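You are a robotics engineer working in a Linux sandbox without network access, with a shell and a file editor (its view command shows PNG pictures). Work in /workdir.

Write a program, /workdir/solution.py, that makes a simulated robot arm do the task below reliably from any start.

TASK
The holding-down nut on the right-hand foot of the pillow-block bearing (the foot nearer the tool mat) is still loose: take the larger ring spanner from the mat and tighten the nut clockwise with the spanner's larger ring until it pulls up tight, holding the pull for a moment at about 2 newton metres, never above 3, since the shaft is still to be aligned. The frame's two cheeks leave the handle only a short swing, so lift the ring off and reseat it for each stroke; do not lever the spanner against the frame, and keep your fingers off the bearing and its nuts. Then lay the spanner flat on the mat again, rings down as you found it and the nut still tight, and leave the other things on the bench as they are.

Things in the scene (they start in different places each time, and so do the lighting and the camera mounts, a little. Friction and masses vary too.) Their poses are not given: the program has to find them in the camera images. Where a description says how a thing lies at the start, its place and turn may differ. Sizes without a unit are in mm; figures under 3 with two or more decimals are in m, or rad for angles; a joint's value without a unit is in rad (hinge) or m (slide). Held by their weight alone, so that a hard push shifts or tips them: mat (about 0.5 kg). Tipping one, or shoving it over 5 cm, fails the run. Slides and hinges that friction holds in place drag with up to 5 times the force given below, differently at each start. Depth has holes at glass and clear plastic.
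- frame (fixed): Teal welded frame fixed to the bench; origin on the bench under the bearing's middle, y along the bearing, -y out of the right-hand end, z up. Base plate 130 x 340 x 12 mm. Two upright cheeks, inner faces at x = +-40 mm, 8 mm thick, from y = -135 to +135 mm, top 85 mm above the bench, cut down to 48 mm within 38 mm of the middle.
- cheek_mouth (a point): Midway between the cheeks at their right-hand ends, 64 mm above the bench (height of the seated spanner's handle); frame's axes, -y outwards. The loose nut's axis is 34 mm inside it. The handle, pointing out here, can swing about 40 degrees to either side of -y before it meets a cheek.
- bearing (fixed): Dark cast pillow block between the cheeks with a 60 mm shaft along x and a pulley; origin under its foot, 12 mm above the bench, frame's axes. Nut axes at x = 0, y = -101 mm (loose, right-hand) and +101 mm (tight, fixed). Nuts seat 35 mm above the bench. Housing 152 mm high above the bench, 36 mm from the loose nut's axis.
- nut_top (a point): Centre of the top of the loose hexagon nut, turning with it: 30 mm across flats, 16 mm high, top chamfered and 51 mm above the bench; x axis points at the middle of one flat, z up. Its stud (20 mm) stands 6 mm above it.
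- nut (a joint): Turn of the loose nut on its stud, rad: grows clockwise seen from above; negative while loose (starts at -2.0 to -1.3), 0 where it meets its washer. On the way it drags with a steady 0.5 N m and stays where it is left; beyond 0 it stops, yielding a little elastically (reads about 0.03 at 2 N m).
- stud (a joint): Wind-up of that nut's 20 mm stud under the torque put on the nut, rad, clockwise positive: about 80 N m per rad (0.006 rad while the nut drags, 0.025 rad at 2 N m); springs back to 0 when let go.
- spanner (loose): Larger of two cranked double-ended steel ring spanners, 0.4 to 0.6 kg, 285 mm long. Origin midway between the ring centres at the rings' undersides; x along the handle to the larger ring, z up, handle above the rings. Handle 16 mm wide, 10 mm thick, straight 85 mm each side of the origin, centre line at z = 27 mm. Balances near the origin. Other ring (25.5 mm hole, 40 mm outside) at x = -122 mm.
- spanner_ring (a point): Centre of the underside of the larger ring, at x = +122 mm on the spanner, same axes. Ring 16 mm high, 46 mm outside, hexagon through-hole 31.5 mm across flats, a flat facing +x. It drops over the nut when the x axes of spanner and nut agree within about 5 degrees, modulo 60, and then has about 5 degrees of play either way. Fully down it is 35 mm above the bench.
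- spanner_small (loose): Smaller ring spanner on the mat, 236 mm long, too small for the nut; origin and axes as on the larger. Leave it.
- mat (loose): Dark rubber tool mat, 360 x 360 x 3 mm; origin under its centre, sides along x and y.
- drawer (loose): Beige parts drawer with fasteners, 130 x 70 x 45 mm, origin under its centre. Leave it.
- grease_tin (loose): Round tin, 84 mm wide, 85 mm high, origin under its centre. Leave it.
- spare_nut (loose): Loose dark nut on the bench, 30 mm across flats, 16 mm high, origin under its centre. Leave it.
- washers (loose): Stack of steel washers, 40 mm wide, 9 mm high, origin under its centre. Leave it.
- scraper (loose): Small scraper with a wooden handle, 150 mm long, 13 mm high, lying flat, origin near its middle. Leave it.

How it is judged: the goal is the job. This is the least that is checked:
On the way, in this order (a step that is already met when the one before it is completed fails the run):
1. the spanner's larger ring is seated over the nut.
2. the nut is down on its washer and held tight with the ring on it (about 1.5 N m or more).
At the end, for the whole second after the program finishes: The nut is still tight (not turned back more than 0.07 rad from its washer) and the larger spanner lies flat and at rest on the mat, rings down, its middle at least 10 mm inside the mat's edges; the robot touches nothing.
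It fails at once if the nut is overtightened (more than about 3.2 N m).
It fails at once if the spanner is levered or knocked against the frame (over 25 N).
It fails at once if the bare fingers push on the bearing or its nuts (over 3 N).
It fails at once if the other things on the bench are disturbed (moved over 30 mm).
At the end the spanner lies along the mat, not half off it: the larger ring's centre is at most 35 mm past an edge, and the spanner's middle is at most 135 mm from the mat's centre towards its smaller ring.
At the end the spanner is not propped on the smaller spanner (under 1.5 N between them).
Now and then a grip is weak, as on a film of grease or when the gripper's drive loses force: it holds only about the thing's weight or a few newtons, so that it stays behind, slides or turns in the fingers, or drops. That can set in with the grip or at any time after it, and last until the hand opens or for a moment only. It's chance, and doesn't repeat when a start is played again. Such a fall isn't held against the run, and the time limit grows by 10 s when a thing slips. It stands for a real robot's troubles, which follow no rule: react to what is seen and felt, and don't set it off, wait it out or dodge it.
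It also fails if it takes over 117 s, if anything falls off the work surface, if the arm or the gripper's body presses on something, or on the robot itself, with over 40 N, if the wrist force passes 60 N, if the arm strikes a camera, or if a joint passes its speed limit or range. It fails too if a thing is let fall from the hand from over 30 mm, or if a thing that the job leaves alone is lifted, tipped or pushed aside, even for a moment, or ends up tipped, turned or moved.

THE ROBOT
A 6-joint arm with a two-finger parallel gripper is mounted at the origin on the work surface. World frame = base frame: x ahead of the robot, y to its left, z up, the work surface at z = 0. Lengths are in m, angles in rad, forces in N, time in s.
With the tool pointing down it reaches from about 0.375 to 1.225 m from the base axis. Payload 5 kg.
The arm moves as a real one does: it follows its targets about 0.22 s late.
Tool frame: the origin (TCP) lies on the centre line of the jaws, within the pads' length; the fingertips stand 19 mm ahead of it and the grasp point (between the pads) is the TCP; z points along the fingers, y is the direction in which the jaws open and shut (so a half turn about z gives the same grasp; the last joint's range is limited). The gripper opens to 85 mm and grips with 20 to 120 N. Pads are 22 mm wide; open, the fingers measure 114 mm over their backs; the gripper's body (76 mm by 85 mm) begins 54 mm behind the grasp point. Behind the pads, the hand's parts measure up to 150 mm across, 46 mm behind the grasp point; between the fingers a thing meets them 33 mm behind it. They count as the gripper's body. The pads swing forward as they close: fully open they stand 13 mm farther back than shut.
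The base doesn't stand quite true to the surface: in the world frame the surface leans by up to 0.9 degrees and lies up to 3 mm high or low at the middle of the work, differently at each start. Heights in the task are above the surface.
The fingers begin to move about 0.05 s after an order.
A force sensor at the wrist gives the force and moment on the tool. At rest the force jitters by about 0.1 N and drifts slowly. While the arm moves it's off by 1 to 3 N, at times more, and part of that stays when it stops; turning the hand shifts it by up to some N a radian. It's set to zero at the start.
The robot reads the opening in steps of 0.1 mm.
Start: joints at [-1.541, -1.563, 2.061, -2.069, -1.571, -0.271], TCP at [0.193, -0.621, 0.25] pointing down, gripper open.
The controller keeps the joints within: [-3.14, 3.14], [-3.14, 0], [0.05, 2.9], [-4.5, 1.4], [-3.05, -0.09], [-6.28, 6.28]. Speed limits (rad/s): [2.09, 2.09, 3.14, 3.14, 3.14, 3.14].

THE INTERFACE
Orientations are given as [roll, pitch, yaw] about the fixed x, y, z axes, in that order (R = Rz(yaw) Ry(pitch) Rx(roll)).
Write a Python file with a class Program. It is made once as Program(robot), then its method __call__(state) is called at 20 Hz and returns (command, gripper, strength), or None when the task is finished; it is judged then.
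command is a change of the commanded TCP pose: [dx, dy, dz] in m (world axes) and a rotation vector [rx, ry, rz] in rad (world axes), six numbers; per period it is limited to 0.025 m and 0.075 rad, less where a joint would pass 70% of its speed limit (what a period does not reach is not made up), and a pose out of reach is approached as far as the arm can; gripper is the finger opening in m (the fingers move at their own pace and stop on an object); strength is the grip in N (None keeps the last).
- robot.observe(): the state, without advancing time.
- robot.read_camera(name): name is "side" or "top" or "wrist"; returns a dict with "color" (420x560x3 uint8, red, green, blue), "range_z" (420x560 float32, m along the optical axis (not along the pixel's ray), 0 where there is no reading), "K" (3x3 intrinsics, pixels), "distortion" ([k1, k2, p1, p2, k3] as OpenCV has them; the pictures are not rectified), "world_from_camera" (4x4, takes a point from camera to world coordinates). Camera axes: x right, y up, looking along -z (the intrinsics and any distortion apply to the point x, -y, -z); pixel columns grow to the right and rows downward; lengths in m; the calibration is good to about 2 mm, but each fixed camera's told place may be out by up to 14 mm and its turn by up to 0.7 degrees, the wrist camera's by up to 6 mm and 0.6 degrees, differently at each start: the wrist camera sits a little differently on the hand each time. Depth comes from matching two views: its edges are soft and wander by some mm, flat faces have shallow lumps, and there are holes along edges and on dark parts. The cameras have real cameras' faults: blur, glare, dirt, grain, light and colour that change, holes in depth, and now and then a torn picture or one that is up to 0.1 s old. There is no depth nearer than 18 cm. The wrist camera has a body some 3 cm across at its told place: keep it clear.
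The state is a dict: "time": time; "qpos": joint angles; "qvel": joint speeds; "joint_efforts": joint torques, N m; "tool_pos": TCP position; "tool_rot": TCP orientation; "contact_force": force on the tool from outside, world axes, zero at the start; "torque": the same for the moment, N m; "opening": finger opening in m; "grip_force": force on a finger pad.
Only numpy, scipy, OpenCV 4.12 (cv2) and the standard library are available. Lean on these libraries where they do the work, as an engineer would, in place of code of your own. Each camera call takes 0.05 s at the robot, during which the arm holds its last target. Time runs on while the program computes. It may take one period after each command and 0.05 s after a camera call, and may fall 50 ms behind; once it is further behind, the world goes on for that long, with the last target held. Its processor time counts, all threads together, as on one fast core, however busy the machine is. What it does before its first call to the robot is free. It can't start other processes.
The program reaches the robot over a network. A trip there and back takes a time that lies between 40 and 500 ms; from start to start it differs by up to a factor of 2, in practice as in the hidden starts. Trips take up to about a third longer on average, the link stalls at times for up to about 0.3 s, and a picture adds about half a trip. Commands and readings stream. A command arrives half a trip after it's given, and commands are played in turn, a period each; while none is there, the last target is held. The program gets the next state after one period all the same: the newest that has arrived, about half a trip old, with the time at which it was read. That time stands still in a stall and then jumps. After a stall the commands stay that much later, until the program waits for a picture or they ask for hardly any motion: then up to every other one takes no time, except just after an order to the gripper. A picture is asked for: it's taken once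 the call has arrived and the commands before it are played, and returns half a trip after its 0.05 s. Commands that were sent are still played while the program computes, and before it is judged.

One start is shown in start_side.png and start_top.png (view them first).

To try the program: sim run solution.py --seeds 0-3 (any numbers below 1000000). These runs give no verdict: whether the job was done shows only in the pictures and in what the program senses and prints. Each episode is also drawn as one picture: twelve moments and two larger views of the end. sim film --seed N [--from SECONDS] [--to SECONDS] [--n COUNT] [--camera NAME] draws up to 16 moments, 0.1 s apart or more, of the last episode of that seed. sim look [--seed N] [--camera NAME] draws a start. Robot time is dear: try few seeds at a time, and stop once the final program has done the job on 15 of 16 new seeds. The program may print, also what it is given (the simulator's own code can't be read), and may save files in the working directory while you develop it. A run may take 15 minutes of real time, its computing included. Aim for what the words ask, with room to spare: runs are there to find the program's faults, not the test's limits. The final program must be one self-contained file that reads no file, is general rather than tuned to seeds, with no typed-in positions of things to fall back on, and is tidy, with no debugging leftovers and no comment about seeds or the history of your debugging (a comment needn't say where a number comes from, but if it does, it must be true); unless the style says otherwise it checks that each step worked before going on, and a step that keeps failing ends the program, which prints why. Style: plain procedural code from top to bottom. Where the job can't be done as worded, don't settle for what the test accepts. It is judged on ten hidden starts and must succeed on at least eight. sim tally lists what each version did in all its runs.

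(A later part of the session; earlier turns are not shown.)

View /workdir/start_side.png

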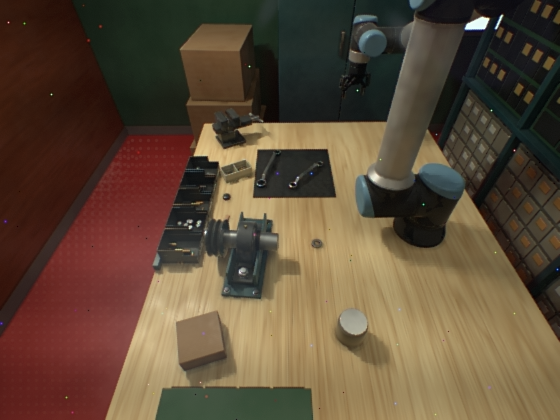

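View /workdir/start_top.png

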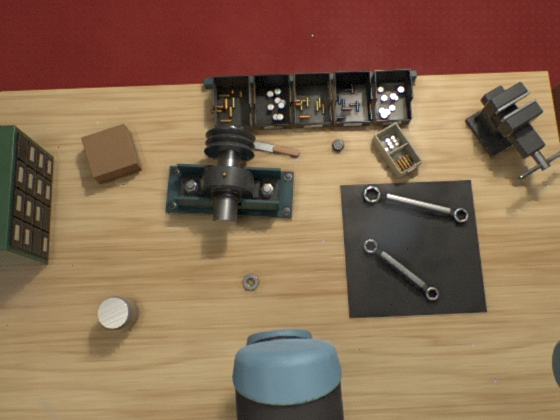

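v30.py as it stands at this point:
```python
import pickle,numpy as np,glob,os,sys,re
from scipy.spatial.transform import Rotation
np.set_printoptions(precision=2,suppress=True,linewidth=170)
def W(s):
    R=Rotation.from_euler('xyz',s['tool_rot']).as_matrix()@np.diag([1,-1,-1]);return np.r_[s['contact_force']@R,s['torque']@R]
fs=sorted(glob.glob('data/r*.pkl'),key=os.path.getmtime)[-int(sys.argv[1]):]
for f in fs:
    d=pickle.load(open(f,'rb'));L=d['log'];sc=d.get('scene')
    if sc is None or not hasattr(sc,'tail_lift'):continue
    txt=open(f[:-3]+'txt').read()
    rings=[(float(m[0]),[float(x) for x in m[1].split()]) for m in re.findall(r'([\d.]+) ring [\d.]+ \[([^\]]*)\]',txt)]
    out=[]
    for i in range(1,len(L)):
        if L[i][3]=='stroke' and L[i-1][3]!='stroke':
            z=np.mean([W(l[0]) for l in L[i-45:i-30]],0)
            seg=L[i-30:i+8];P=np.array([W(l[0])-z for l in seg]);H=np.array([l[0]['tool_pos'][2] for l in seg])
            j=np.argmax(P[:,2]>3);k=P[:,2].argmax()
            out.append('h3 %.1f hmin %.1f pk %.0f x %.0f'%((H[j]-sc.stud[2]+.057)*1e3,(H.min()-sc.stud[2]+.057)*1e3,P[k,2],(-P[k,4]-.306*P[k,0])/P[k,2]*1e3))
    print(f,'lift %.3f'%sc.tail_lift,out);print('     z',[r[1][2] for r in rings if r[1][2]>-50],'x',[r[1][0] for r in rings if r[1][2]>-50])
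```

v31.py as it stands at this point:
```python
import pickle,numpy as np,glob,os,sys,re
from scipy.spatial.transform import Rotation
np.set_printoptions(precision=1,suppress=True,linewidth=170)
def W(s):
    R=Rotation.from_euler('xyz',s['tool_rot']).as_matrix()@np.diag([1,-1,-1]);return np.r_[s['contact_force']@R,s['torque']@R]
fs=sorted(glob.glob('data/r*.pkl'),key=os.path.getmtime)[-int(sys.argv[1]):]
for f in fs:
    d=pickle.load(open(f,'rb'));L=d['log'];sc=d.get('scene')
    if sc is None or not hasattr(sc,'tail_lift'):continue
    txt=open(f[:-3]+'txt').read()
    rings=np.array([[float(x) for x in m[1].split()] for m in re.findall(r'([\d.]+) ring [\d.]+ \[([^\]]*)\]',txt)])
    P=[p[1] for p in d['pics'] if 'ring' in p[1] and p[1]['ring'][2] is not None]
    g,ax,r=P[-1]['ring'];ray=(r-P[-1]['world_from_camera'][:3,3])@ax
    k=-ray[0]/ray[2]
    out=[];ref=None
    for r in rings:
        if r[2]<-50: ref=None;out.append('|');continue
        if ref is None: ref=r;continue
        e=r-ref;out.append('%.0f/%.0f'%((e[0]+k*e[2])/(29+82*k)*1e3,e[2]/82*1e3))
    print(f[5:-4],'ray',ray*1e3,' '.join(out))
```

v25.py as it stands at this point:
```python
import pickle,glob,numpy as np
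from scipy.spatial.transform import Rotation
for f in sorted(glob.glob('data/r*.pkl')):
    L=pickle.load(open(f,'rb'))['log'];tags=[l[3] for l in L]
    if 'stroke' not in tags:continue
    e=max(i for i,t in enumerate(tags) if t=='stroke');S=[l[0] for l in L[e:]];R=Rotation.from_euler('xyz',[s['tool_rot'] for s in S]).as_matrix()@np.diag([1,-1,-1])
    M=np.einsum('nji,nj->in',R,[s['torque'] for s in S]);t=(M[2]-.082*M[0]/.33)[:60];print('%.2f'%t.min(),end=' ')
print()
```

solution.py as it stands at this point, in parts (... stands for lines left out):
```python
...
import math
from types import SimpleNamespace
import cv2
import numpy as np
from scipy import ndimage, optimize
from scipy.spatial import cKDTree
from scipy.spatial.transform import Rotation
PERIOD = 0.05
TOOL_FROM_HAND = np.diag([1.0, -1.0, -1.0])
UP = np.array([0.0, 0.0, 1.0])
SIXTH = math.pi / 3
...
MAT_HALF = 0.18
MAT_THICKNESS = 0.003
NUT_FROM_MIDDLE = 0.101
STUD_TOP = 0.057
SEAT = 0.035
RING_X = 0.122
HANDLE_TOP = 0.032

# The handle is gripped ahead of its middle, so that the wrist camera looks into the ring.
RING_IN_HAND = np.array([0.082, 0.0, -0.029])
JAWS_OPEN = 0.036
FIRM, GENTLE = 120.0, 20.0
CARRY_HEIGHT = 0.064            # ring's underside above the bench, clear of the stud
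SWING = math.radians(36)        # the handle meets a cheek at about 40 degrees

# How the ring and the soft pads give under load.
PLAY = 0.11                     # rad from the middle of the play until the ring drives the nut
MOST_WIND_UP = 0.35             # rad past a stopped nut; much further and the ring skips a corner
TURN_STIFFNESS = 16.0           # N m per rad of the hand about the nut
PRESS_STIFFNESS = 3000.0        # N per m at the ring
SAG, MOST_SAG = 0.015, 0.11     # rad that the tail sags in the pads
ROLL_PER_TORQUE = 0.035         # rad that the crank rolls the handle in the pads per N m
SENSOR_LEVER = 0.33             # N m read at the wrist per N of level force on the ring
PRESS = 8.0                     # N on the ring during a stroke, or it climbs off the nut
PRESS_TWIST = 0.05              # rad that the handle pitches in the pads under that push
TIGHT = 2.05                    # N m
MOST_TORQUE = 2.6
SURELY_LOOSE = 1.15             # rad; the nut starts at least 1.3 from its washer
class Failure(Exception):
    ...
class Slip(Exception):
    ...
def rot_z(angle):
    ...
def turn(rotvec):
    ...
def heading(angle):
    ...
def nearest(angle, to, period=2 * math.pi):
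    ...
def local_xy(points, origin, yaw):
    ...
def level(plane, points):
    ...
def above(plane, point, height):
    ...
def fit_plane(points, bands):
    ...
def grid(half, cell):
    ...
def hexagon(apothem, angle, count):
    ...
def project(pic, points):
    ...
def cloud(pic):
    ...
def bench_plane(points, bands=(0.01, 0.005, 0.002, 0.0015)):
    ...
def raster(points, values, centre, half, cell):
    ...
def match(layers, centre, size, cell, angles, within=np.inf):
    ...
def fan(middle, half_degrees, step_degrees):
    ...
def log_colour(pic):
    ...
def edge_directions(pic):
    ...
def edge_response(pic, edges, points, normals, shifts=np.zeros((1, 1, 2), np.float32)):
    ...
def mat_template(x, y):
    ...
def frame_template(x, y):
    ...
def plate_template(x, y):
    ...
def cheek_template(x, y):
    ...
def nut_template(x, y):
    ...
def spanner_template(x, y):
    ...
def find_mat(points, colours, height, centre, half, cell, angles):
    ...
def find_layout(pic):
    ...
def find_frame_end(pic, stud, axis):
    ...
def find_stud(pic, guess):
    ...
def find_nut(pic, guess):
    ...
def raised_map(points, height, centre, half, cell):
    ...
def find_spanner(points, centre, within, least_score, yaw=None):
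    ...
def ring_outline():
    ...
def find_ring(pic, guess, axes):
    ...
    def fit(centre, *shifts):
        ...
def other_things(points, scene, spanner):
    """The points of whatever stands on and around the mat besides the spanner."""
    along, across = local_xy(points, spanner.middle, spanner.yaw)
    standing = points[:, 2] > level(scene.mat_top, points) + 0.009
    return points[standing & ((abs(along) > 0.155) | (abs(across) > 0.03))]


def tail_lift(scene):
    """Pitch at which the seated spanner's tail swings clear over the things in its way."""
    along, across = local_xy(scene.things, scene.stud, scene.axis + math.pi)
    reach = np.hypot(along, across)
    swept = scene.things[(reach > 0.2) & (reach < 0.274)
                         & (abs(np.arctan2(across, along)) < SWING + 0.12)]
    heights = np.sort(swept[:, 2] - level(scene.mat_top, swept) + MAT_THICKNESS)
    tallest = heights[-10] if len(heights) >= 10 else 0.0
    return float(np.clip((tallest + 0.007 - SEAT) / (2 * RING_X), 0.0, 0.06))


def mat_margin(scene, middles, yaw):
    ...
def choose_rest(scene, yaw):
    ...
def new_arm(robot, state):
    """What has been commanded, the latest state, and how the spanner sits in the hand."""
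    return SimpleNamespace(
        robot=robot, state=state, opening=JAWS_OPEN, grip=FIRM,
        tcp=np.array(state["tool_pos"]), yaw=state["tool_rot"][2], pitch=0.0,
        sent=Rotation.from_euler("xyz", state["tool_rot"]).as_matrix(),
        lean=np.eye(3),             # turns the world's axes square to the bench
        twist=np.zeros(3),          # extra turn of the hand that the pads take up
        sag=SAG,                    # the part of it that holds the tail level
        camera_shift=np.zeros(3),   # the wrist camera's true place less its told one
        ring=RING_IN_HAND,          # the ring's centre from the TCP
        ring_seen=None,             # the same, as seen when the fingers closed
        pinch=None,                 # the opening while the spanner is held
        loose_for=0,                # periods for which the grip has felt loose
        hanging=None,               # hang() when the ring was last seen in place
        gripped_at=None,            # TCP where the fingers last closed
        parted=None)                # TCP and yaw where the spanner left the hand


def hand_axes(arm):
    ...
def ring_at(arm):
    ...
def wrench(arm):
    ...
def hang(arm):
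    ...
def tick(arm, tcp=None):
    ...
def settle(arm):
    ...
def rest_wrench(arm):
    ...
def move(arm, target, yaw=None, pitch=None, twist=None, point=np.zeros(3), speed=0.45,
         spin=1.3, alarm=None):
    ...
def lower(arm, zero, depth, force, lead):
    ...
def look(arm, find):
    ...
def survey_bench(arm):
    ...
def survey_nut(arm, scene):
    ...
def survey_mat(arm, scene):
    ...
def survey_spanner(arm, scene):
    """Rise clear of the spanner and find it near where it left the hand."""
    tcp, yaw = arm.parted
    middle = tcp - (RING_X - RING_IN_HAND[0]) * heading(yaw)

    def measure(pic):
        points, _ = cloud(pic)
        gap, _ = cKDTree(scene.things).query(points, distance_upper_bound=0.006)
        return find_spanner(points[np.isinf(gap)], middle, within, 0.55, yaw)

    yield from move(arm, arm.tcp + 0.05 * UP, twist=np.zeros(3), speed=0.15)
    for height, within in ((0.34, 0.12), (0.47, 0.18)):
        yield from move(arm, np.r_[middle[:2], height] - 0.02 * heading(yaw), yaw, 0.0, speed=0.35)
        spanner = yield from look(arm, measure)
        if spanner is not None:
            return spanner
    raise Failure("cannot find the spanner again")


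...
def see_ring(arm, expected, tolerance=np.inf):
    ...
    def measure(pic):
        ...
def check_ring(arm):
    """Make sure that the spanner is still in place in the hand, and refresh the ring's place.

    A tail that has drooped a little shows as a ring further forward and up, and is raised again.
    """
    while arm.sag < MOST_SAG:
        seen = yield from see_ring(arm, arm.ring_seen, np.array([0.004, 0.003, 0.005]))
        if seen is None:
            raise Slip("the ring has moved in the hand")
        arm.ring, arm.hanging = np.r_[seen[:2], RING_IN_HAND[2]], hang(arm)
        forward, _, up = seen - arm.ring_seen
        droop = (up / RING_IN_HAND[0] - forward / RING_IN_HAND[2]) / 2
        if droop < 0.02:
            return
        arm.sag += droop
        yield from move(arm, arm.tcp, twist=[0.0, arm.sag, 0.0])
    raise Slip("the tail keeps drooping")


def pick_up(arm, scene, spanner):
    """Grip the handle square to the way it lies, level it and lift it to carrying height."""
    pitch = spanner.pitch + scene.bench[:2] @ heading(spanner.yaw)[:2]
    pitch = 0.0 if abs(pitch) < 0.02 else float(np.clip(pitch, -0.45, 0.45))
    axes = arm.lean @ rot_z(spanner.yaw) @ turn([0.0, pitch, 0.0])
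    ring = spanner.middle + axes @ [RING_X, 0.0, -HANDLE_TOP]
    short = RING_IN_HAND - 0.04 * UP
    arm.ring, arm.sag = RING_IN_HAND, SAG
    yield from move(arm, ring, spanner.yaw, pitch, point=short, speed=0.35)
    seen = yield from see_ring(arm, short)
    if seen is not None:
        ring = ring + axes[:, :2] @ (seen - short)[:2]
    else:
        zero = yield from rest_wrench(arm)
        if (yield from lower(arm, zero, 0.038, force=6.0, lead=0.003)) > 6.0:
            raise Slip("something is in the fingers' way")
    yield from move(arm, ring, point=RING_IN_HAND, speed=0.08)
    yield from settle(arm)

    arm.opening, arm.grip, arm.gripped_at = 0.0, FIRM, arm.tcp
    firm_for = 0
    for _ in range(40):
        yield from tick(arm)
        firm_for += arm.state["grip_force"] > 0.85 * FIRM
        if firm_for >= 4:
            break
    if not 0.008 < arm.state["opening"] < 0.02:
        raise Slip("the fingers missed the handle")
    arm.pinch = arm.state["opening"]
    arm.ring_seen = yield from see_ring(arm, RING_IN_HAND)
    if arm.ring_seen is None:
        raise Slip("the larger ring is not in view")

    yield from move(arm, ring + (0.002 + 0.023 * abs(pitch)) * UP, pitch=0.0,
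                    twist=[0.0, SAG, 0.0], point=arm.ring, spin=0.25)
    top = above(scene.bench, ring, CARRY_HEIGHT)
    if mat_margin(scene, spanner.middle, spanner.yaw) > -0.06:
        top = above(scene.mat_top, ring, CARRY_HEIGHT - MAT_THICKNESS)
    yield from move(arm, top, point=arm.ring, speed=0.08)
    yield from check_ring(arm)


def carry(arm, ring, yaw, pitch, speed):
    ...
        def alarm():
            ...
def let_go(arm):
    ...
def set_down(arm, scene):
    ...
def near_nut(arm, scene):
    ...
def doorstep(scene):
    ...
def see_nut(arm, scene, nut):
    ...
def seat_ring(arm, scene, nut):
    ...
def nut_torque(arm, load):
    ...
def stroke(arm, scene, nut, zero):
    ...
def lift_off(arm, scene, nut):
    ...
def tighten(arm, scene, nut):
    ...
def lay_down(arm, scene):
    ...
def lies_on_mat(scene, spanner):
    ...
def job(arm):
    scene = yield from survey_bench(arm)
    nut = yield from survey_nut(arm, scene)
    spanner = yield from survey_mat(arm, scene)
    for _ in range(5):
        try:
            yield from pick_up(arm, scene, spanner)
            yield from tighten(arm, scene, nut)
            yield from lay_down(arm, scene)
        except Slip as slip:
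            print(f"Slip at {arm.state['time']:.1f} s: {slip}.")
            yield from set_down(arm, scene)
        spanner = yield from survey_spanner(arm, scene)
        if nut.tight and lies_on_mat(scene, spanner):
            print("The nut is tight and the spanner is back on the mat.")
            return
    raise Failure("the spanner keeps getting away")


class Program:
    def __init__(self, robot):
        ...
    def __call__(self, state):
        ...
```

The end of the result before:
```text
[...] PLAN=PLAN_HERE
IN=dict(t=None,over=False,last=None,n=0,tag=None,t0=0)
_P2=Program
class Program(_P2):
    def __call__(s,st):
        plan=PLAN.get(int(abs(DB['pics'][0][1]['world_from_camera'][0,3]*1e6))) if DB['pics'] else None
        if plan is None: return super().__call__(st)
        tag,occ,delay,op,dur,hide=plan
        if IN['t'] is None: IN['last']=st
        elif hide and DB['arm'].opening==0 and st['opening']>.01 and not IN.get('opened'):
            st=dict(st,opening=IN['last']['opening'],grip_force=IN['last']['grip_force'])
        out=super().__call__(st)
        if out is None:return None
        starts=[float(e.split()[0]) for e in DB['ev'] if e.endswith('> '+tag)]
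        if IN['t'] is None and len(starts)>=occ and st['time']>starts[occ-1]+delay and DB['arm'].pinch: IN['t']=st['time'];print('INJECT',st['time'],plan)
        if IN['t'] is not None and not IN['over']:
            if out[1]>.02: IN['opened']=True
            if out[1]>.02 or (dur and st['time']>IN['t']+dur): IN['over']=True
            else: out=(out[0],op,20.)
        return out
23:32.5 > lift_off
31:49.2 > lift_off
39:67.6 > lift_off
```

```bash
cd /workdir && . ./mk.sh; mk "{259250:('carry',1,0.2,0.0156,0.25,True),235147:('carry',1,0.2,0.0158,0.15,True),247241:('carry',1,0.2,0.0157,0.4,True)}"; sim run inj.py --seeds 105,8,17; python3 v30.py 3; python3 v31.py 3
```

```text
seed 105: ran (67.68 s, 1.03 s of it while the program computed)
  peaks (forces smoothed over 0.04 s; joint_speed as a share of its limit): {'wrist_N': 16.22, 'joint_speed': 0.43}
  printed:
    INJECT 21.0417 ('carry', 1, 0.2, 0.0156, 0.25, True)
    Nut turned 1.68 rad, held at 2.14 N m.
    The nut is tight and the spanner is back on the mat.
    id 259250 lift 0.0 shift [-0.0009  0.0044  0.    ]
    30.0 seat z -21.2 yaw 32.0
    34.7 nut -26.2 turned 1.02 drag 0.93 z -21.8 peak 0.97
    37.4 seen nut diff 1.2
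    44.7 seat z -21.0 yaw 33.8
    51.7 nut -4.3 turned 1.68 drag 0.93 z -22.4 peak 2.21
    54.7 seen nut diff -0.7
seed 8: stopped at 32.97 s: the force at the wrist passed 60 N (32.97 s, 1.23 s of it while the program computed)
  peaks (forces smoothed over 0.04 s; joint_speed as a share of its limit): {'wrist_N': 61.05, 'joint_speed': 0.38}
  printed:
    INJECT 21.725 ('carry', 1, 0.2, 0.0157, 0.4, True)
    Slip at 24.4 s: the ring has moved in the hand.
seed 17: ran (101.43 s, 2.02 s of it while the program computed)
  peaks (forces smoothed over 0.04 s; joint_speed as a share of its limit): {'wrist_N': 14.68, 'joint_speed': 0.43}
  printed:
    INJECT 23.35 ('carry', 1, 0.2, 0.0158, 0.15, True)
    Slip at 26.1 s: the ring has moved in the hand.
    Nut turned 1.86 rad, held at 2.07 N m.
    The nut is tight and the spanner is back on the mat.
    id 235147 lift 0.0 shift [-0.0033 -0.0002  0.    ]
    47.7 seat z -20.6 yaw -18.0
    49.3 nut -27.2 turned 0.16 drag 0.59 z -21.5 peak 0.60
    52.3 seen nut diff 0.2
    60.6 seat z -21.0 yaw 32.8
    65.8 nut -27.0 turned 1.20 drag 0.65 z -21.4 peak 0.70
    68.9 seen nut diff -0.0
    77.1 seat z -20.9 yaw 33.0
    83.8 nut -4.3 turned 1.86 drag 0.65 z -22.3 peak 2.16
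    87.2 seen nut diff 1.3
seed 8 drawn, picture: /workdir/pics/film_84_8.png
seed 17 drawn, picture: /workdir/pics/film_84_17.png
seed 105 drawn, picture: /workdir/pics/film_84_105.png
3 run
data/r247241.pkl lift 0.000 []
     z [-32.6, -33.9] x [81.9, 82.0]
data/r259250.pkl lift 0.000 ['h3 63.2 hmin 61.3 pk 10 x 66', 'h3 63.0 hmin 61.3 pk 10 x 73']
     z [-31.4, -32.0, -26.4, -30.4, -31.0, -30.3, -30.5, -30.6] x [81.8, 82.1, 82.9, 82.0, 81.6, 82.0, 81.7, 82.2]
data/r235147.pkl lift 0.000 ['h3 62.4 hmin 60.7 pk 12 x 65', 'h3 63.1 hmin 61.3 pk 10 x 70', 'h3 63.1 hmin 61.2 pk 10 x 68']
     z [-29.1, -29.1, -29.1, -29.6, -29.2, -29.6, -29.1, -29.6, -29.1, -29.1, -30.5] x [82.1, 82.1, 81.8, 81.8, 81.4, 81.4, 81.8, 81.4, 81.8, 81.5, 82.2]
r247241 ray [  10.6   -3.  -155.3] | 0/-16
r259250 ray [   4.6   -3.4 -148.6] | 9/-7 40/61 7/12 -6/5 7/13 -2/11 13/10
r235147 ray [  10.7   -3.2 -152.1] | 0/0 | -1/-6 -12/-1 -13/-6 0/0 -13/-6 0/0 -9/0 9/-17
```

```bash
cd /workdir && cat data/r247241.txt; sim film --seed 8 --from 21.5 --to 33 --n 12 --camera wrist; sim film --seed 8 --from 21.5 --to 33 --n 12 --camera side
```

```text
0.0 > survey_bench
0.0 match mat_template 0.90 [ 0.4719 -0.3645] 0.0
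0.0 match frame_template 0.71 [0.5599 0.2915] -86.0
0.5 > survey_nut
4.5 match plate_template 0.90 [0.5654 0.1952] 96.0
10.6 > survey_mat
14.4 match spanner_template 0.85 [ 0.4929 -0.4215] 63.0
14.4 match spanner_template 0.89 [ 0.4914 -0.4215] 63.0
14.4 spanner namespace(middle=array([ 0.4893, -0.4205,  0.0387]), yaw=np.float64(1.093014474393985), pitch=0.0010717131521014208)
14.4 match mat_template 0.88 [ 0.4759 -0.3565] 0.0
14.4 > pick_up
16.5 ring 0.80 [ 83.7   0.4 -73. ]
18.8 ring 0.78 [ 81.9   0.4 -32.6]
21.1 ring 0.67 [ 82.    0.9 -33.9]
21.5 > seat_ring
21.5 > carry
23.4 ring 0.34 None
23.8 ring 0.37 None
24.1 ring 0.37 None
24.4 > set_down
26.0 > survey_spanner
28.0 match spanner_template 0.83 [ 0.5125 -0.2597] 67.3
28.0 match spanner_template 0.86 [ 0.5125 -0.2582] 67.3
28.0 spanner namespace(middle=array([ 0.5122, -0.258 ,  0.0371]), yaw=np.float64(1.170377793544395), pitch=0.016134530959829446)
28.4 > pick_up
picture: /workdir/pics/part_10_8.png
picture: /workdir/pics/part_11_8.png
```

View /workdir/pics/part_10_8.png

View /workdir/pics/film_84_8.png

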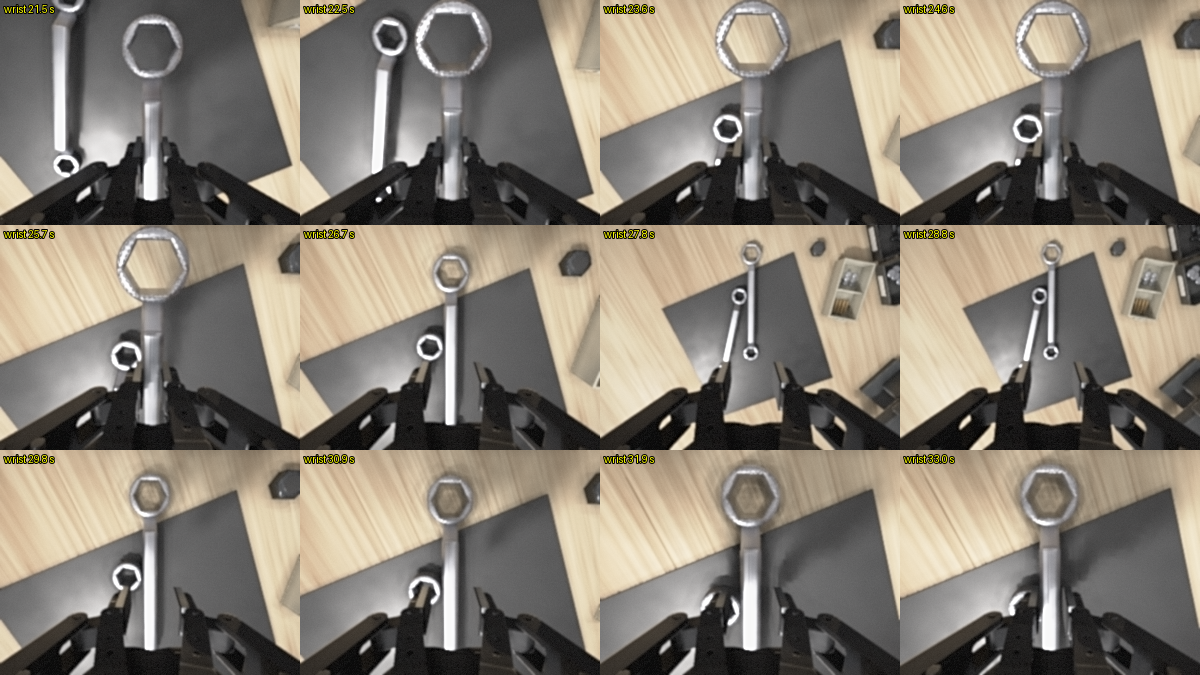

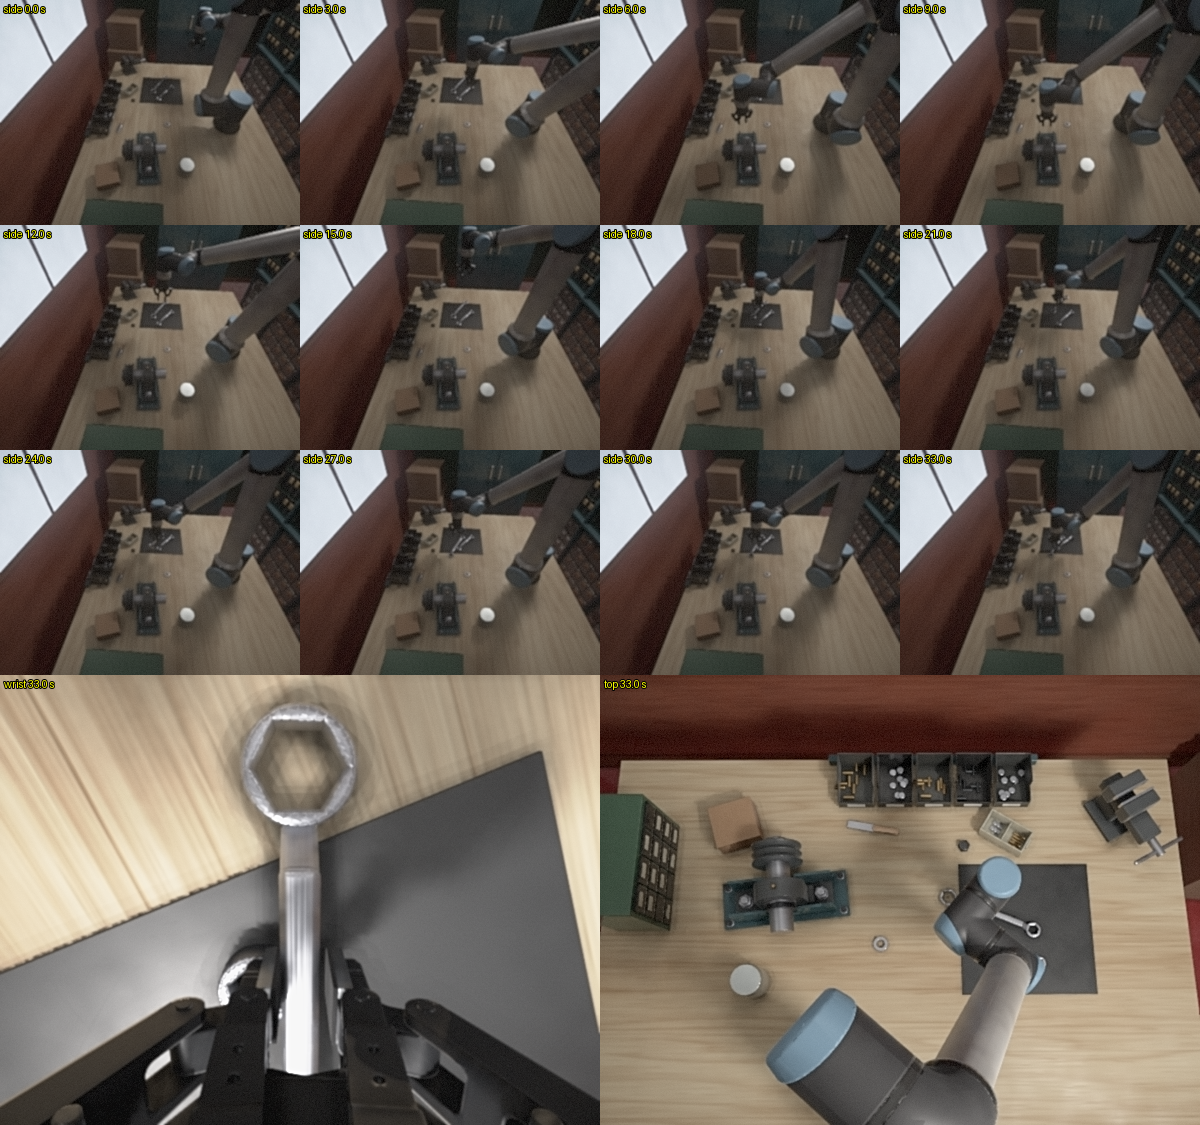

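```bash
cd /workdir && python3 - <<'E'
s=open('solution.py').read()
def rep(a,b):
    global s
    assert s.count(a)==1,a
    s=s.replace(a,b)
rep('''def tail_lift(scene):''','''def grip_shift(scene, spanner):
    """How far along the handle from the usual grip the fingers find room beside it."""
    tall = scene.things[scene.things[:, 2] > spanner.middle[2] - HANDLE_TOP + 0.006]
    along, across = local_xy(tall, spanner.middle, spanner.yaw)
    shifts = np.arange(-11, 4) * 0.01
    gaps = np.array([np.sort(np.r_[abs(across[abs(along - GRIP_X - shift) < 0.017]), [1] * 5])[4]
                     for shift in shifts])
    best = np.argmax(np.minimum(gaps, 0.03) - 0.01 * abs(shifts))
    if gaps[best] < 0.02:
        raise Failure("there is no room for the fingers beside the spanner")
    return shifts[best]


def tail_lift(scene):''')
rep('''RING_IN_HAND = np.array([0.082, 0.0, -0.029])
''','''GRIP_X = 0.04
RING_IN_HAND = np.array([RING_X - GRIP_X, 0.0, -0.029])
''')
rep("middle = tcp - (RING_X - RING_IN_HAND[0]) * heading(yaw)","middle = tcp - (RING_X - arm.ring[0]) * heading(yaw)")
rep('''    while arm.sag < MOST_SAG:
''','''    if arm.ring_seen is None:
        arm.hanging = hang(arm)
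        return
    while arm.sag < MOST_SAG:
''')
rep("ring_seen=None,             # the same, as seen when the fingers closed","ring_seen=None,             # the same, as seen when the fingers closed at the usual grip")
rep('''def pick_up(arm, scene, spanner):''','''def pick_up(arm, scene, spanner, shift):''')
rep('''    short = RING_IN_HAND - 0.04 * UP
    arm.ring, arm.sag = RING_IN_HAND, SAG
''','''    arm.ring, arm.ring_seen, arm.sag = RING_IN_HAND - [shift, 0.0, 0.0], None, SAG
    short = arm.ring - 0.04 * UP
''')
rep('''    seen = yield from see_ring(arm, short)
    if seen is not None:
        ring = ring + axes[:, :2] @ (seen - short)[:2]
    else:
''','''    seen = None if shift else (yield from see_ring(arm, short))
    if seen is not None:
        ring = ring + axes[:, :2] @ (seen - short)[:2]
    else:
        yield from settle(arm)
''')
rep("yield from move(arm, ring, point=RING_IN_HAND, speed=0.08)","yield from move(arm, ring, point=arm.ring, speed=0.08)")
rep('''    arm.ring_seen = yield from see_ring(arm, RING_IN_HAND)
    if arm.ring_seen is None:
        raise Slip("the larger ring is not in view")
''','''    if not shift:
        arm.ring_seen = yield from see_ring(arm, arm.ring)
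        if arm.ring_seen is None:
            raise Slip("the larger ring is not in view")
''')
rep('''            yield from pick_up(arm, scene, spanner)
            yield from tighten(arm, scene, nut)
''','''            shift = grip_shift(scene, spanner)
            yield from pick_up(arm, scene, spanner, shift)
            if shift:
                print("The spanner lies too close to something; moving it clear first.")
            else:
                yield from tighten(arm, scene, nut)
''')
open('solution.py','w').write(s)
E
awk 'length>100' solution.py
cat > v32.py <<'E'
import pickle,numpy as np,glob,os,sys,re
from types import SimpleNamespace
import solution as S
np.set_printoptions(precision=0,suppress=True,linewidth=170)
fs=sorted(glob.glob('data/r*.pkl'),key=os.path.getmtime)[-30:]
for f in fs:
    d=pickle.load(open(f,'rb'));sc=d.get('scene')
    if sc is None or not hasattr(sc,'things'):continue
    txt=open(f[:-3]+'txt').read();out=[]
    for m in re.findall(r'middle=array\(\[([^\]]*)\]\), yaw=np.float64\(([^)]*)\)',txt):
        sp=SimpleNamespace(middle=np.array(eval(m[0])),yaw=float(m[1]))
        tall=sc.things[sc.things[:,2]>sp.middle[2]-.026];a,c=S.local_xy(tall,sp.middle,sp.yaw)
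        g=lambda x:np.sort(np.r_[abs(c[abs(a-x)<.017]),[1]*5])[4]
        try:sh=S.grip_shift(sc,sp)
        except S.Failure:sh=np.nan
        out.append('%.0f(%.2f)'%(g(.04)*1e3,sh))
        if sh: out.append(str(np.array([g(x)*1e3 for x in np.arange(-7,8)*.01])))
    print(f,*out)
E
python3 v32.py
```

```text
data/r276274.pkl 66(0.00) 237(0.00) 106(0.00)
data/r246858.pkl 114(0.00) 94(0.00)
data/r270448.pkl 71(0.00) 126(0.00)
data/r224264.pkl 101(0.00) 1000(0.00) 102(0.00)
data/r247241.pkl 91(0.00) 10(0.02) [ 38.  35.  31.  30.  29.  26.  24.  12.  10.  10.  10.  10.  14.  30. 194.]
data/r259250.pkl 210(0.00) 100(0.00)
data/r235147.pkl 76(0.00) 70(0.00) 77(0.00)
```

```bash
cd /workdir && python3 - <<'E'
s=open('solution.py').read()
a=s.index("    shifts = np.arange(-11, 4)");b=s.index("def tail_lift")
s=s[:a]+'''
    def gap(shift):
        beside = abs(across[abs(along - GRIP_X - shift) < 0.017])
        return min(np.sort(beside)[4], 0.045) if len(beside) > 4 else 0.045

    if gap(0.0) >= 0.03:
        return 0.0
    best = max(np.arange(-0.108, 0.035, 0.01), key=lambda shift: gap(shift) - 0.01 * abs(shift))
    if gap(best) < 0.02:
        raise Failure("there is no room for the fingers beside the spanner")
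    return best


'''+s[b:]
open('solution.py','w').write(s)
E
python3 v32.py | grep 247241; . ./mk.sh; mk "{247241:('carry',1,0.2,0.0157,0.4,True),235147:('carry',1,0.5,0.018,None,False),259250:('lay_down',1,2.2,0.0157,0.5,True)}"; sim run inj.py --seeds 8,17,105
```

```text
data/r247241.pkl 91(0.00) 10(0.02) [ 38.  35.  31.  30.  29.  26.  24.  12.  10.  10.  10.  10.  14.  30. 194.]
seed 8: ran (92.57 s, 1.37 s of it while the program computed)
  peaks (forces smoothed over 0.04 s; joint_speed as a share of its limit): {'wrist_N': 15.98, 'joint_speed': 0.38}
  printed:
    INJECT 21.3417 ('carry', 1, 0.2, 0.0157, 0.4, True)
    Slip at 25.3 s: the ring has moved in the hand.
    Nut turned 1.80 rad, held at 1.93 N m.
    The nut is tight and the spanner is back on the mat.
    id 247241 lift 0.0 shift [ 0.0019 -0.0013  0.    ]
    42.5 seat z -18.6 yaw -21.0
    43.6 nut -26.0 turned 0.09 drag 0.00 z -19.2 peak 0.98
    46.3 seen nut diff -1.0
    53.3 seat z -18.8 yaw 34.0
    58.2 nut -26.0 turned 1.13 drag 1.00 z -19.1 peak 1.05
    60.8 seen nut diff -0.0
    67.6 seat z -18.7 yaw 34.0
    75.6 nut -4.2 turned 1.80 drag 1.00 z -18.0 peak 2.07
    78.6 seen nut diff 0.2
seed 17: ran (104.5 s, 1.51 s of it while the program computed)
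  peaks (forces smoothed over 0.04 s; joint_speed as a share of its limit): {'wrist_N': 26.8, 'joint_speed': 0.43}
  printed:
    INJECT 23.7417 ('carry', 1, 0.5, 0.018, None, False)
    Slip at 24.1 s: the grip gave way.
    Nut turned 1.85 rad, held at 2.27 N m.
    The nut is tight and the spanner is back on the mat.
    id 235147 lift 0.0 shift [-0.0033 -0.0002  0.    ]
    50.5 seat z -20.7 yaw -18.0
    52.1 nut -27.3 turned 0.16 drag 0.58 z -21.5 peak 0.60
    55.1 seen nut diff 0.3
    63.4 seat z -20.9 yaw 32.7
    68.6 nut -26.9 turned 1.20 drag 0.65 z -21.3 peak 0.70
    71.5 seen nut diff -0.1
    79.8 seat z -21.0 yaw 33.1
    87.0 nut -4.3 turned 1.85 drag 0.65 z -22.6 peak 2.36
    90.5 seen nut diff 1.3
seed 105: ran (65.42 s, 0.98 s of it while the program computed)
  peaks (forces smoothed over 0.04 s; joint_speed as a share of its limit): {'wrist_N': 17.78, 'joint_speed': 0.43}
  printed:
    Nut turned 1.68 rad, held at 2.04 N m.
    INJECT 57.25 ('lay_down', 1, 2.2, 0.0157, 0.5, True)
    Slip at 59.8 s: the ring has moved in the hand.
    The nut is tight and the spanner is back on the mat.
    id 259250 lift 0.0 shift [-0.0009  0.0044  0.    ]
    28.8 seat z -20.5 yaw 32.0
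    33.6 nut -26.3 turned 1.02 drag 0.94 z -21.3 peak 0.99
    36.2 seen nut diff 0.3
    43.3 seat z -20.4 yaw 33.7
    51.7 nut -4.1 turned 1.68 drag 0.94 z -21.7 peak 2.11
    55.0 seen nut diff 1.1
seed 8 drawn, picture: /workdir/pics/film_87_8.png
seed 17 drawn, picture: /workdir/pics/film_87_17.png
seed 105 drawn, picture: /workdir/pics/film_87_105.png
3 run
```

```bash
cd /workdir && cat solution.py dbg_tail.py > ex5.py && cat >> ex5.py <<'E'
_gs=grip_shift;CALLS=[]
def grip_shift(scene,sp):
    CALLS.append((scene.rest,scene.rest_yaw))
    if len(CALLS)==1:
        scene.rest,scene.rest_yaw=np.array([0.5122,-0.258]),1.170
        return -0.108
    scene.rest,scene.rest_yaw=CALLS[0]
    r=_gs(scene,sp);print('t',DB['arm'].state['time'],sp,'shift',r);return r
E
sim run ex5.py --seeds 8; sim film --seed 8 --from 15 --to 45 --n 16 --camera wrist
```

```text
seed 8: stopped at 117.01 s: out of time (117.01 s, 1.46 s of it while the program computed)
  peaks (forces smoothed over 0.04 s; joint_speed as a share of its limit): {'wrist_N': 16.63, 'joint_speed': 0.38}
  printed:
    The spanner lies too close to something; moving it clear first.
    t 35.4917 namespace(middle=array([ 0.513 , -0.2577,  0.037 ]), yaw=np.float64(1.166390699773468), pitch=0.01666258302066514) shift 0.02199999999999995
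    Slip at 44.5 s: the grip gave way.
    t 47.9167 namespace(middle=array([ 0.5141, -0.2575,  0.0371]), yaw=np.float64(1.1578867056139013), pitch=0.0135535463740357) shift 0.02199999999999995
    The spanner lies too close to something; moving it clear first.
    t 66.6417 namespace(middle=array([ 0.5164, -0.3773,  0.0384]), yaw=np.float64(0.9194046619339653), pitch=0.002262440919124641) shift 0.0
    Nut turned 1.79 rad, held at 2.01 N m.
seed 8 drawn, picture: /workdir/pics/film_88_8.png
1 run
picture: /workdir/pics/part_12_8.png
```

View /workdir/pics/part_12_8.png

```bash
cd /workdir && grep -v match data/r247241.txt; python3 plot.py data/r247241.pkl 14 67
```

View /workdir/m.png

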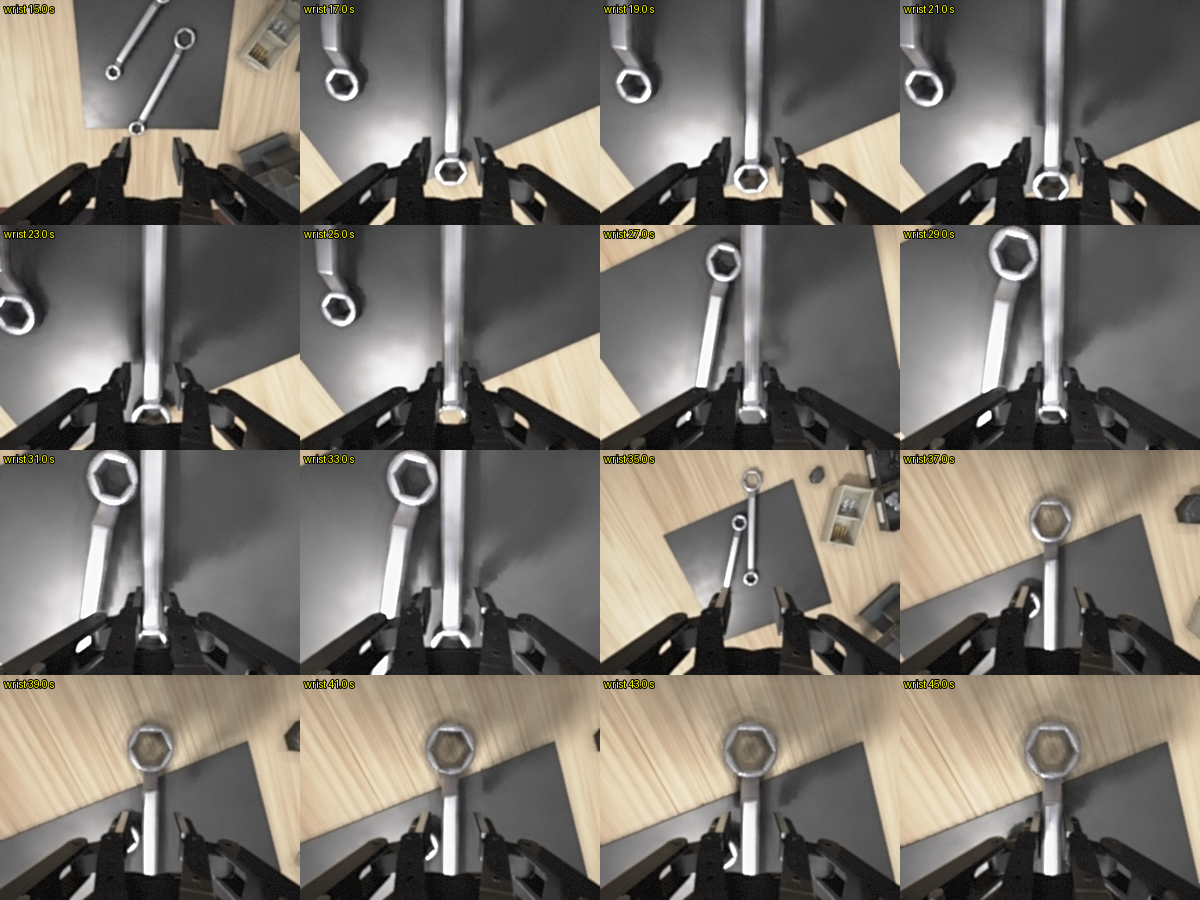

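```text
0.0 > survey_bench
0.4 > survey_nut
10.4 > survey_mat
14.2 spanner namespace(middle=array([ 0.4895, -0.4206,  0.0387]), yaw=np.float64(1.0987453627011183), pitch=0.004670959217867614)
14.2 > pick_up
25.1 > lay_down
25.1 > carry
26.4 > carry
32.7 > survey_spanner
35.0 spanner namespace(middle=array([ 0.513 , -0.2577,  0.037 ]), yaw=np.float64(1.166390699773468), pitch=0.01666258302066514)
35.5 > pick_up
44.5 > set_down
45.1 > survey_spanner
47.4 spanner namespace(middle=array([ 0.5141, -0.2575,  0.0371]), yaw=np.float64(1.1578867056139013), pitch=0.0135535463740357)
47.9 > pick_up
58.0 > lay_down
58.0 > carry
59.1 > carry
64.0 > survey_spanner
66.2 spanner namespace(middle=array([ 0.5164, -0.3773,  0.0384]), yaw=np.float64(0.9194046619339653), pitch=0.002262440919124641)
66.6 > pick_up
```

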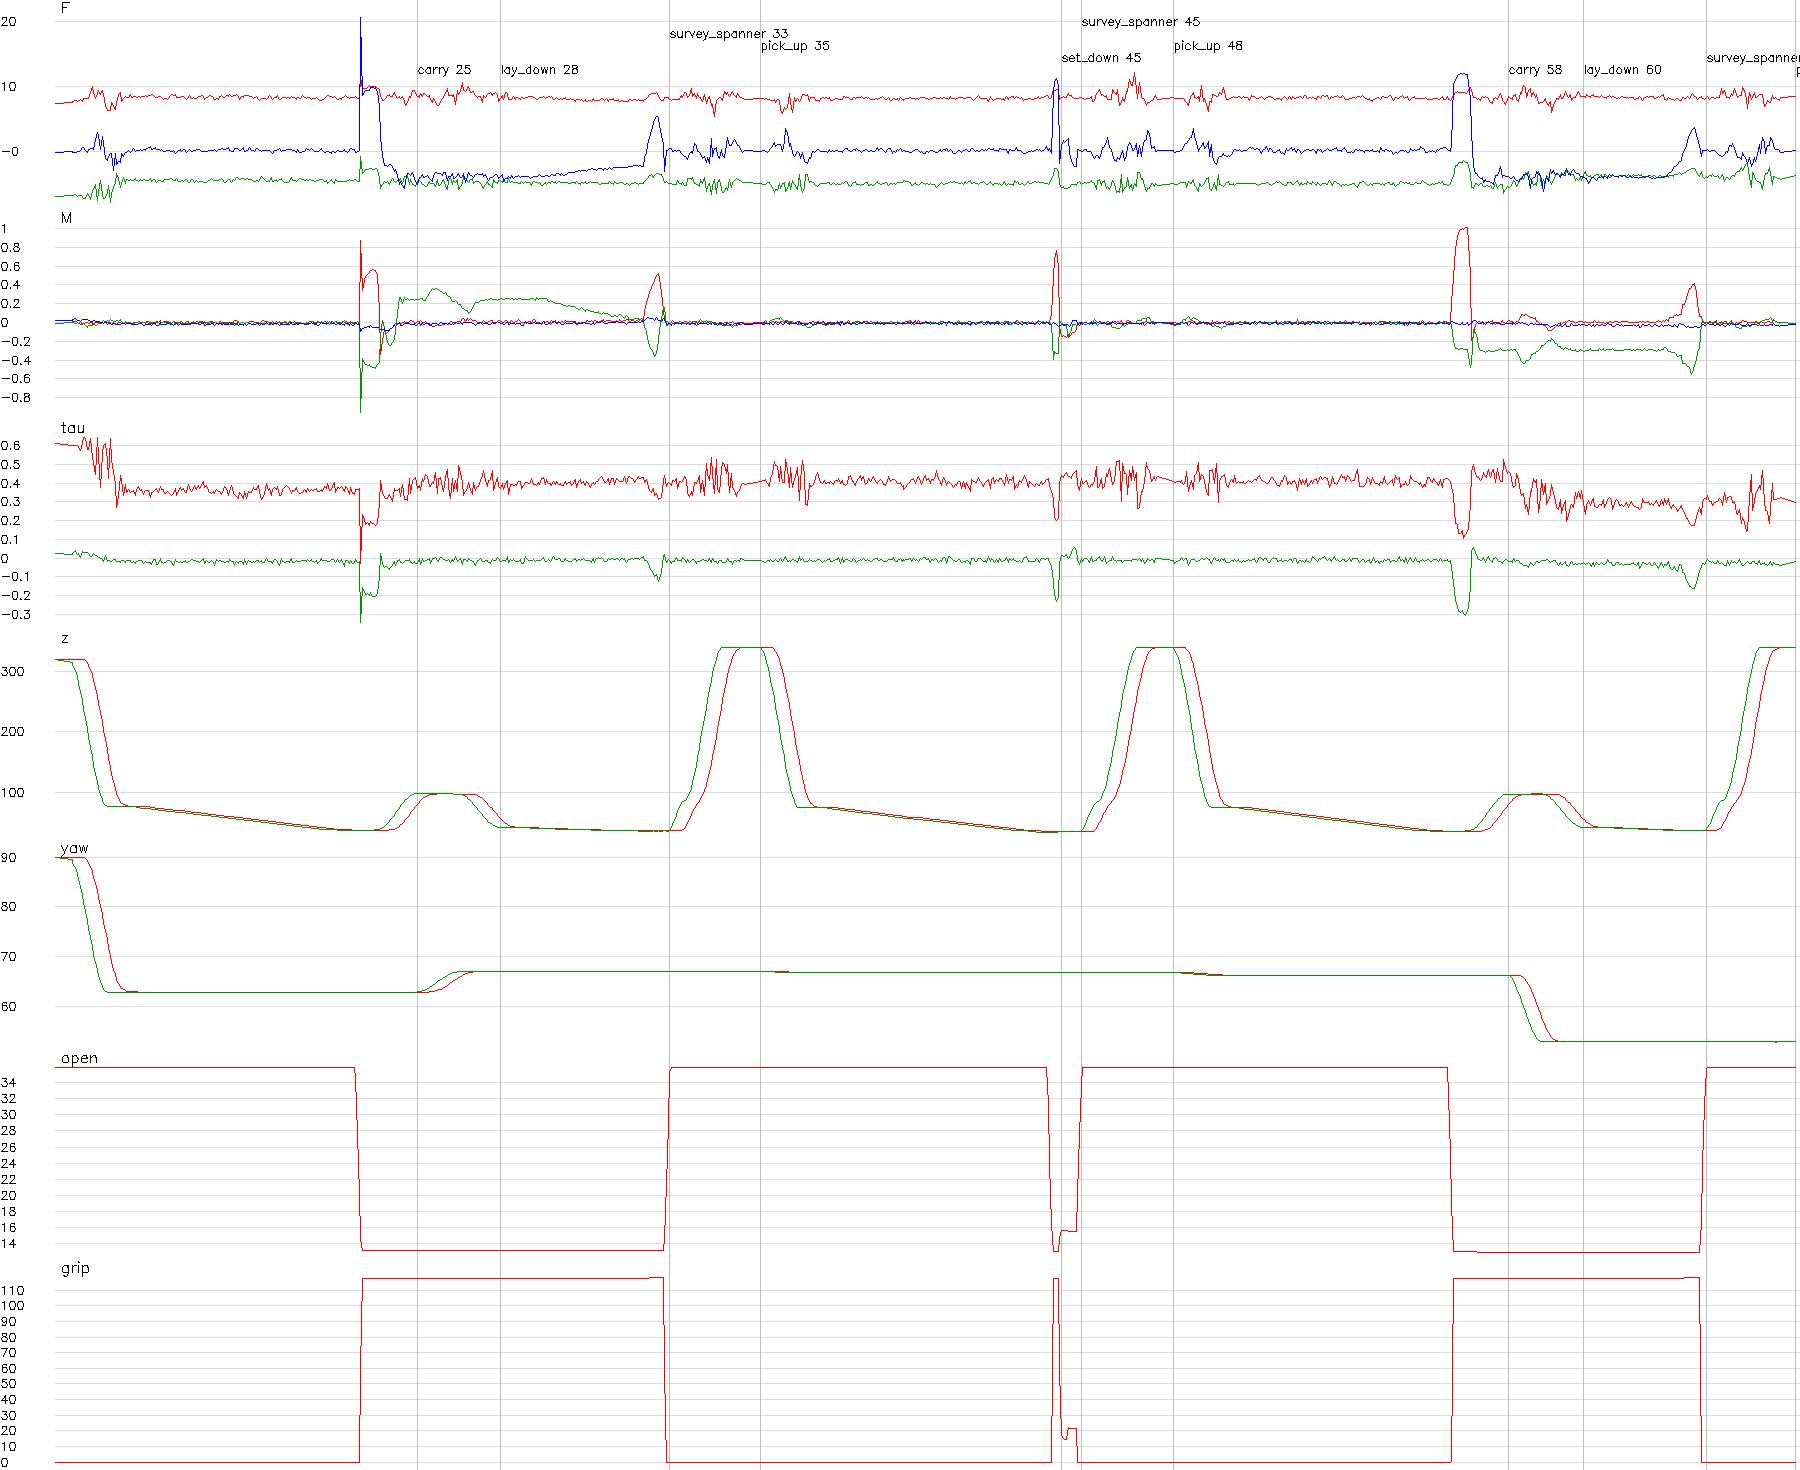

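```bash
cd /workdir && python3 - <<'E'
s=open('solution.py').read()
def rep(a,b):
    global s
    assert s.count(a)==1,a
    s=s.replace(a,b)
rep('''    else:
        yield from settle(arm)
        zero''','''    elif not shift:
        zero''')
rep("if gap(0.0) >= 0.03:","if gap(0.0) >= FINGER_ROOM:")
rep("if gap(best) < 0.02:","if gap(best) < FINGER_ROOM:")
rep('''JAWS_OPEN = 0.036
''','''JAWS_OPEN = 0.036
FINGER_ROOM = 0.029             # what the open fingers need on either side of the handle's middle
''')
rep('''    """Grip the handle square to the way it lies, level it and lift it to carrying height."""''','''    """Grip the handle square to the way it lies, level it and lift it to carrying height.

    A grip that is shifted from the usual one cannot watch the ring and only serves for carrying.
    """''')
open('solution.py','w').write(s)
E
awk 'length>100' solution.py; sed -n '/^def grip_shift/,/^def tail_lift/p;/^def check_ring/,/^def carry/p' solution.py; sim run solution.py --seeds 200-203
```

```text
def grip_shift(scene, spanner):
    """How far along the handle from the usual grip the fingers find room beside it."""
    tall = scene.things[scene.things[:, 2] > spanner.middle[2] - HANDLE_TOP + 0.006]
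    along, across = local_xy(tall, spanner.middle, spanner.yaw)

    def gap(shift):
        beside = abs(across[abs(along - GRIP_X - shift) < 0.017])
        return min(np.sort(beside)[4], 0.045) if len(beside) > 4 else 0.045

    if gap(0.0) >= FINGER_ROOM:
        return 0.0
    best = max(np.arange(-0.108, 0.035, 0.01), key=lambda shift: gap(shift) - 0.01 * abs(shift))
    if gap(best) < FINGER_ROOM:
        raise Failure("there is no room for the fingers beside the spanner")
    return best


def tail_lift(scene):
def check_ring(arm):
    """Make sure that the spanner is still in place in the hand, and refresh the ring's place.

    A tail that has drooped a little shows as a ring further forward and up, and is raised again.
    """
    if arm.ring_seen is None:
        arm.hanging = hang(arm)
        return
    while arm.sag < MOST_SAG:
        seen = yield from see_ring(arm, arm.ring_seen, np.array([0.004, 0.003, 0.005]))
        if seen is None:
            raise Slip("the ring has moved in the hand")
        arm.ring, arm.hanging = np.r_[seen[:2], RING_IN_HAND[2]], hang(arm)
        forward, _, up = seen - arm.ring_seen
        droop = (up / RING_IN_HAND[0] - forward / RING_IN_HAND[2]) / 2
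        if droop < 0.02:
            return
        arm.sag += droop
        yield from move(arm, arm.tcp, twist=[0.0, arm.sag, 0.0])
    raise Slip("the tail keeps drooping")


def pick_up(arm, scene, spanner, shift):
    """Grip the handle square to the way it lies, level it and lift it to carrying height.

    A grip that is shifted from the usual one cannot watch the ring and only serves for carrying.
    """
    pitch = spanner.pitch + scene.bench[:2] @ heading(spanner.yaw)[:2]
    pitch = 0.0 if abs(pitch) < 0.02 else float(np.clip(pitch, -0.45, 0.45))
    axes = arm.lean @ rot_z(spanner.yaw) @ turn([0.0, pitch, 0.0])
    ring = spanner.middle + axes @ [RING_X, 0.0, -HANDLE_TOP]
    arm.ring, arm.ring_seen, arm.sag = RING_IN_HAND - [shift, 0.0, 0.0], None, SAG
    short = arm.ring - 0.04 * UP
    yield from move(arm, ring, spanner.yaw, pitch, point=short, speed=0.35)
    seen = None if shift else (yield from see_ring(arm, short))
    if seen is not None:
        ring = ring + axes[:, :2] @ (seen - short)[:2]
    elif not shift:
        zero = yield from rest_wrench(arm)
        if (yield from lower(arm, zero, 0.038, force=6.0, lead=0.003)) > 6.0:
            raise Slip("something is in the fingers' way")
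    yield from move(arm, ring, point=arm.ring, speed=0.08)
    yield from settle(arm)

    arm.opening, arm.grip, arm.gripped_at = 0.0, FIRM, arm.tcp
    firm_for = 0
    for _ in range(40):
        yield from tick(arm)
        firm_for += arm.state["grip_force"] > 0.85 * FIRM
        if firm_for >= 4:
            break
    if not 0.008 < arm.state["opening"] < 0.02:
        raise Slip("the fingers missed the handle")
    arm.pinch = arm.state["opening"]
    if not shift:
        arm.ring_seen = yield from see_ring(arm, arm.ring)
        if arm.ring_seen is None:
            raise Slip("the larger ring is not in view")

    yield from move(arm, ring + (0.002 + 0.023 * abs(pitch)) * UP, pitch=0.0,
                    twist=[0.0, SAG, 0.0], point=arm.ring, spin=0.25)
    top = above(scene.bench, ring, CARRY_HEIGHT)
    if mat_margin(scene, spanner.middle, spanner.yaw) > -0.06:
        top = above(scene.mat_top, ring, CARRY_HEIGHT - MAT_THICKNESS)
    yield from move(arm, top, point=arm.ring, speed=0.08)
    yield from check_ring(arm)


def carry(arm, ring, yaw, pitch, speed):
seed 200: ran (77.15 s, 1.15 s of it while the program computed)
  peaks (forces smoothed over 0.04 s; joint_speed as a share of its limit): {'wrist_N': 15.8, 'joint_speed': 0.45}
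  printed:
    Nut turned 1.48 rad, held at 2.00 N m.
    The nut is tight and the spanner is back on the mat.
seed 201: ran (68.64 s, 0.92 s of it while the program computed)
  peaks (forces smoothed over 0.04 s; joint_speed as a share of its limit): {'wrist_N': 13.0, 'joint_speed': 0.39}
  printed:
    Nut turned 1.60 rad, held at 2.00 N m.
    The nut is tight and the spanner is back on the mat.
seed 202: ran (88.09 s, 0.91 s of it while the program computed)
  peaks (forces smoothed over 0.04 s; joint_speed as a share of its limit): {'wrist_N': 14.52, 'joint_speed': 0.38}
  printed:
    Nut turned 1.84 rad, held at 2.05 N m.
    The nut is tight and the spanner is back on the mat.
seed 203: ran (74.12 s, 1.12 s of it while the program computed)
  peaks (forces smoothed over 0.04 s; joint_speed as a share of its limit): {'wrist_N': 14.25, 'joint_speed': 0.45}
  printed:
    Nut turned 1.61 rad, held at 2.08 N m.
    The nut is tight and the spanner is back on the mat.
seed 200 drawn, picture: /workdir/pics/film_92_200.png
seed 201 drawn, picture: /workdir/pics/film_92_201.png
seed 202 drawn, picture: /workdir/pics/film_92_202.png
seed 203 drawn, picture: /workdir/pics/film_92_203.png
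4 run
```

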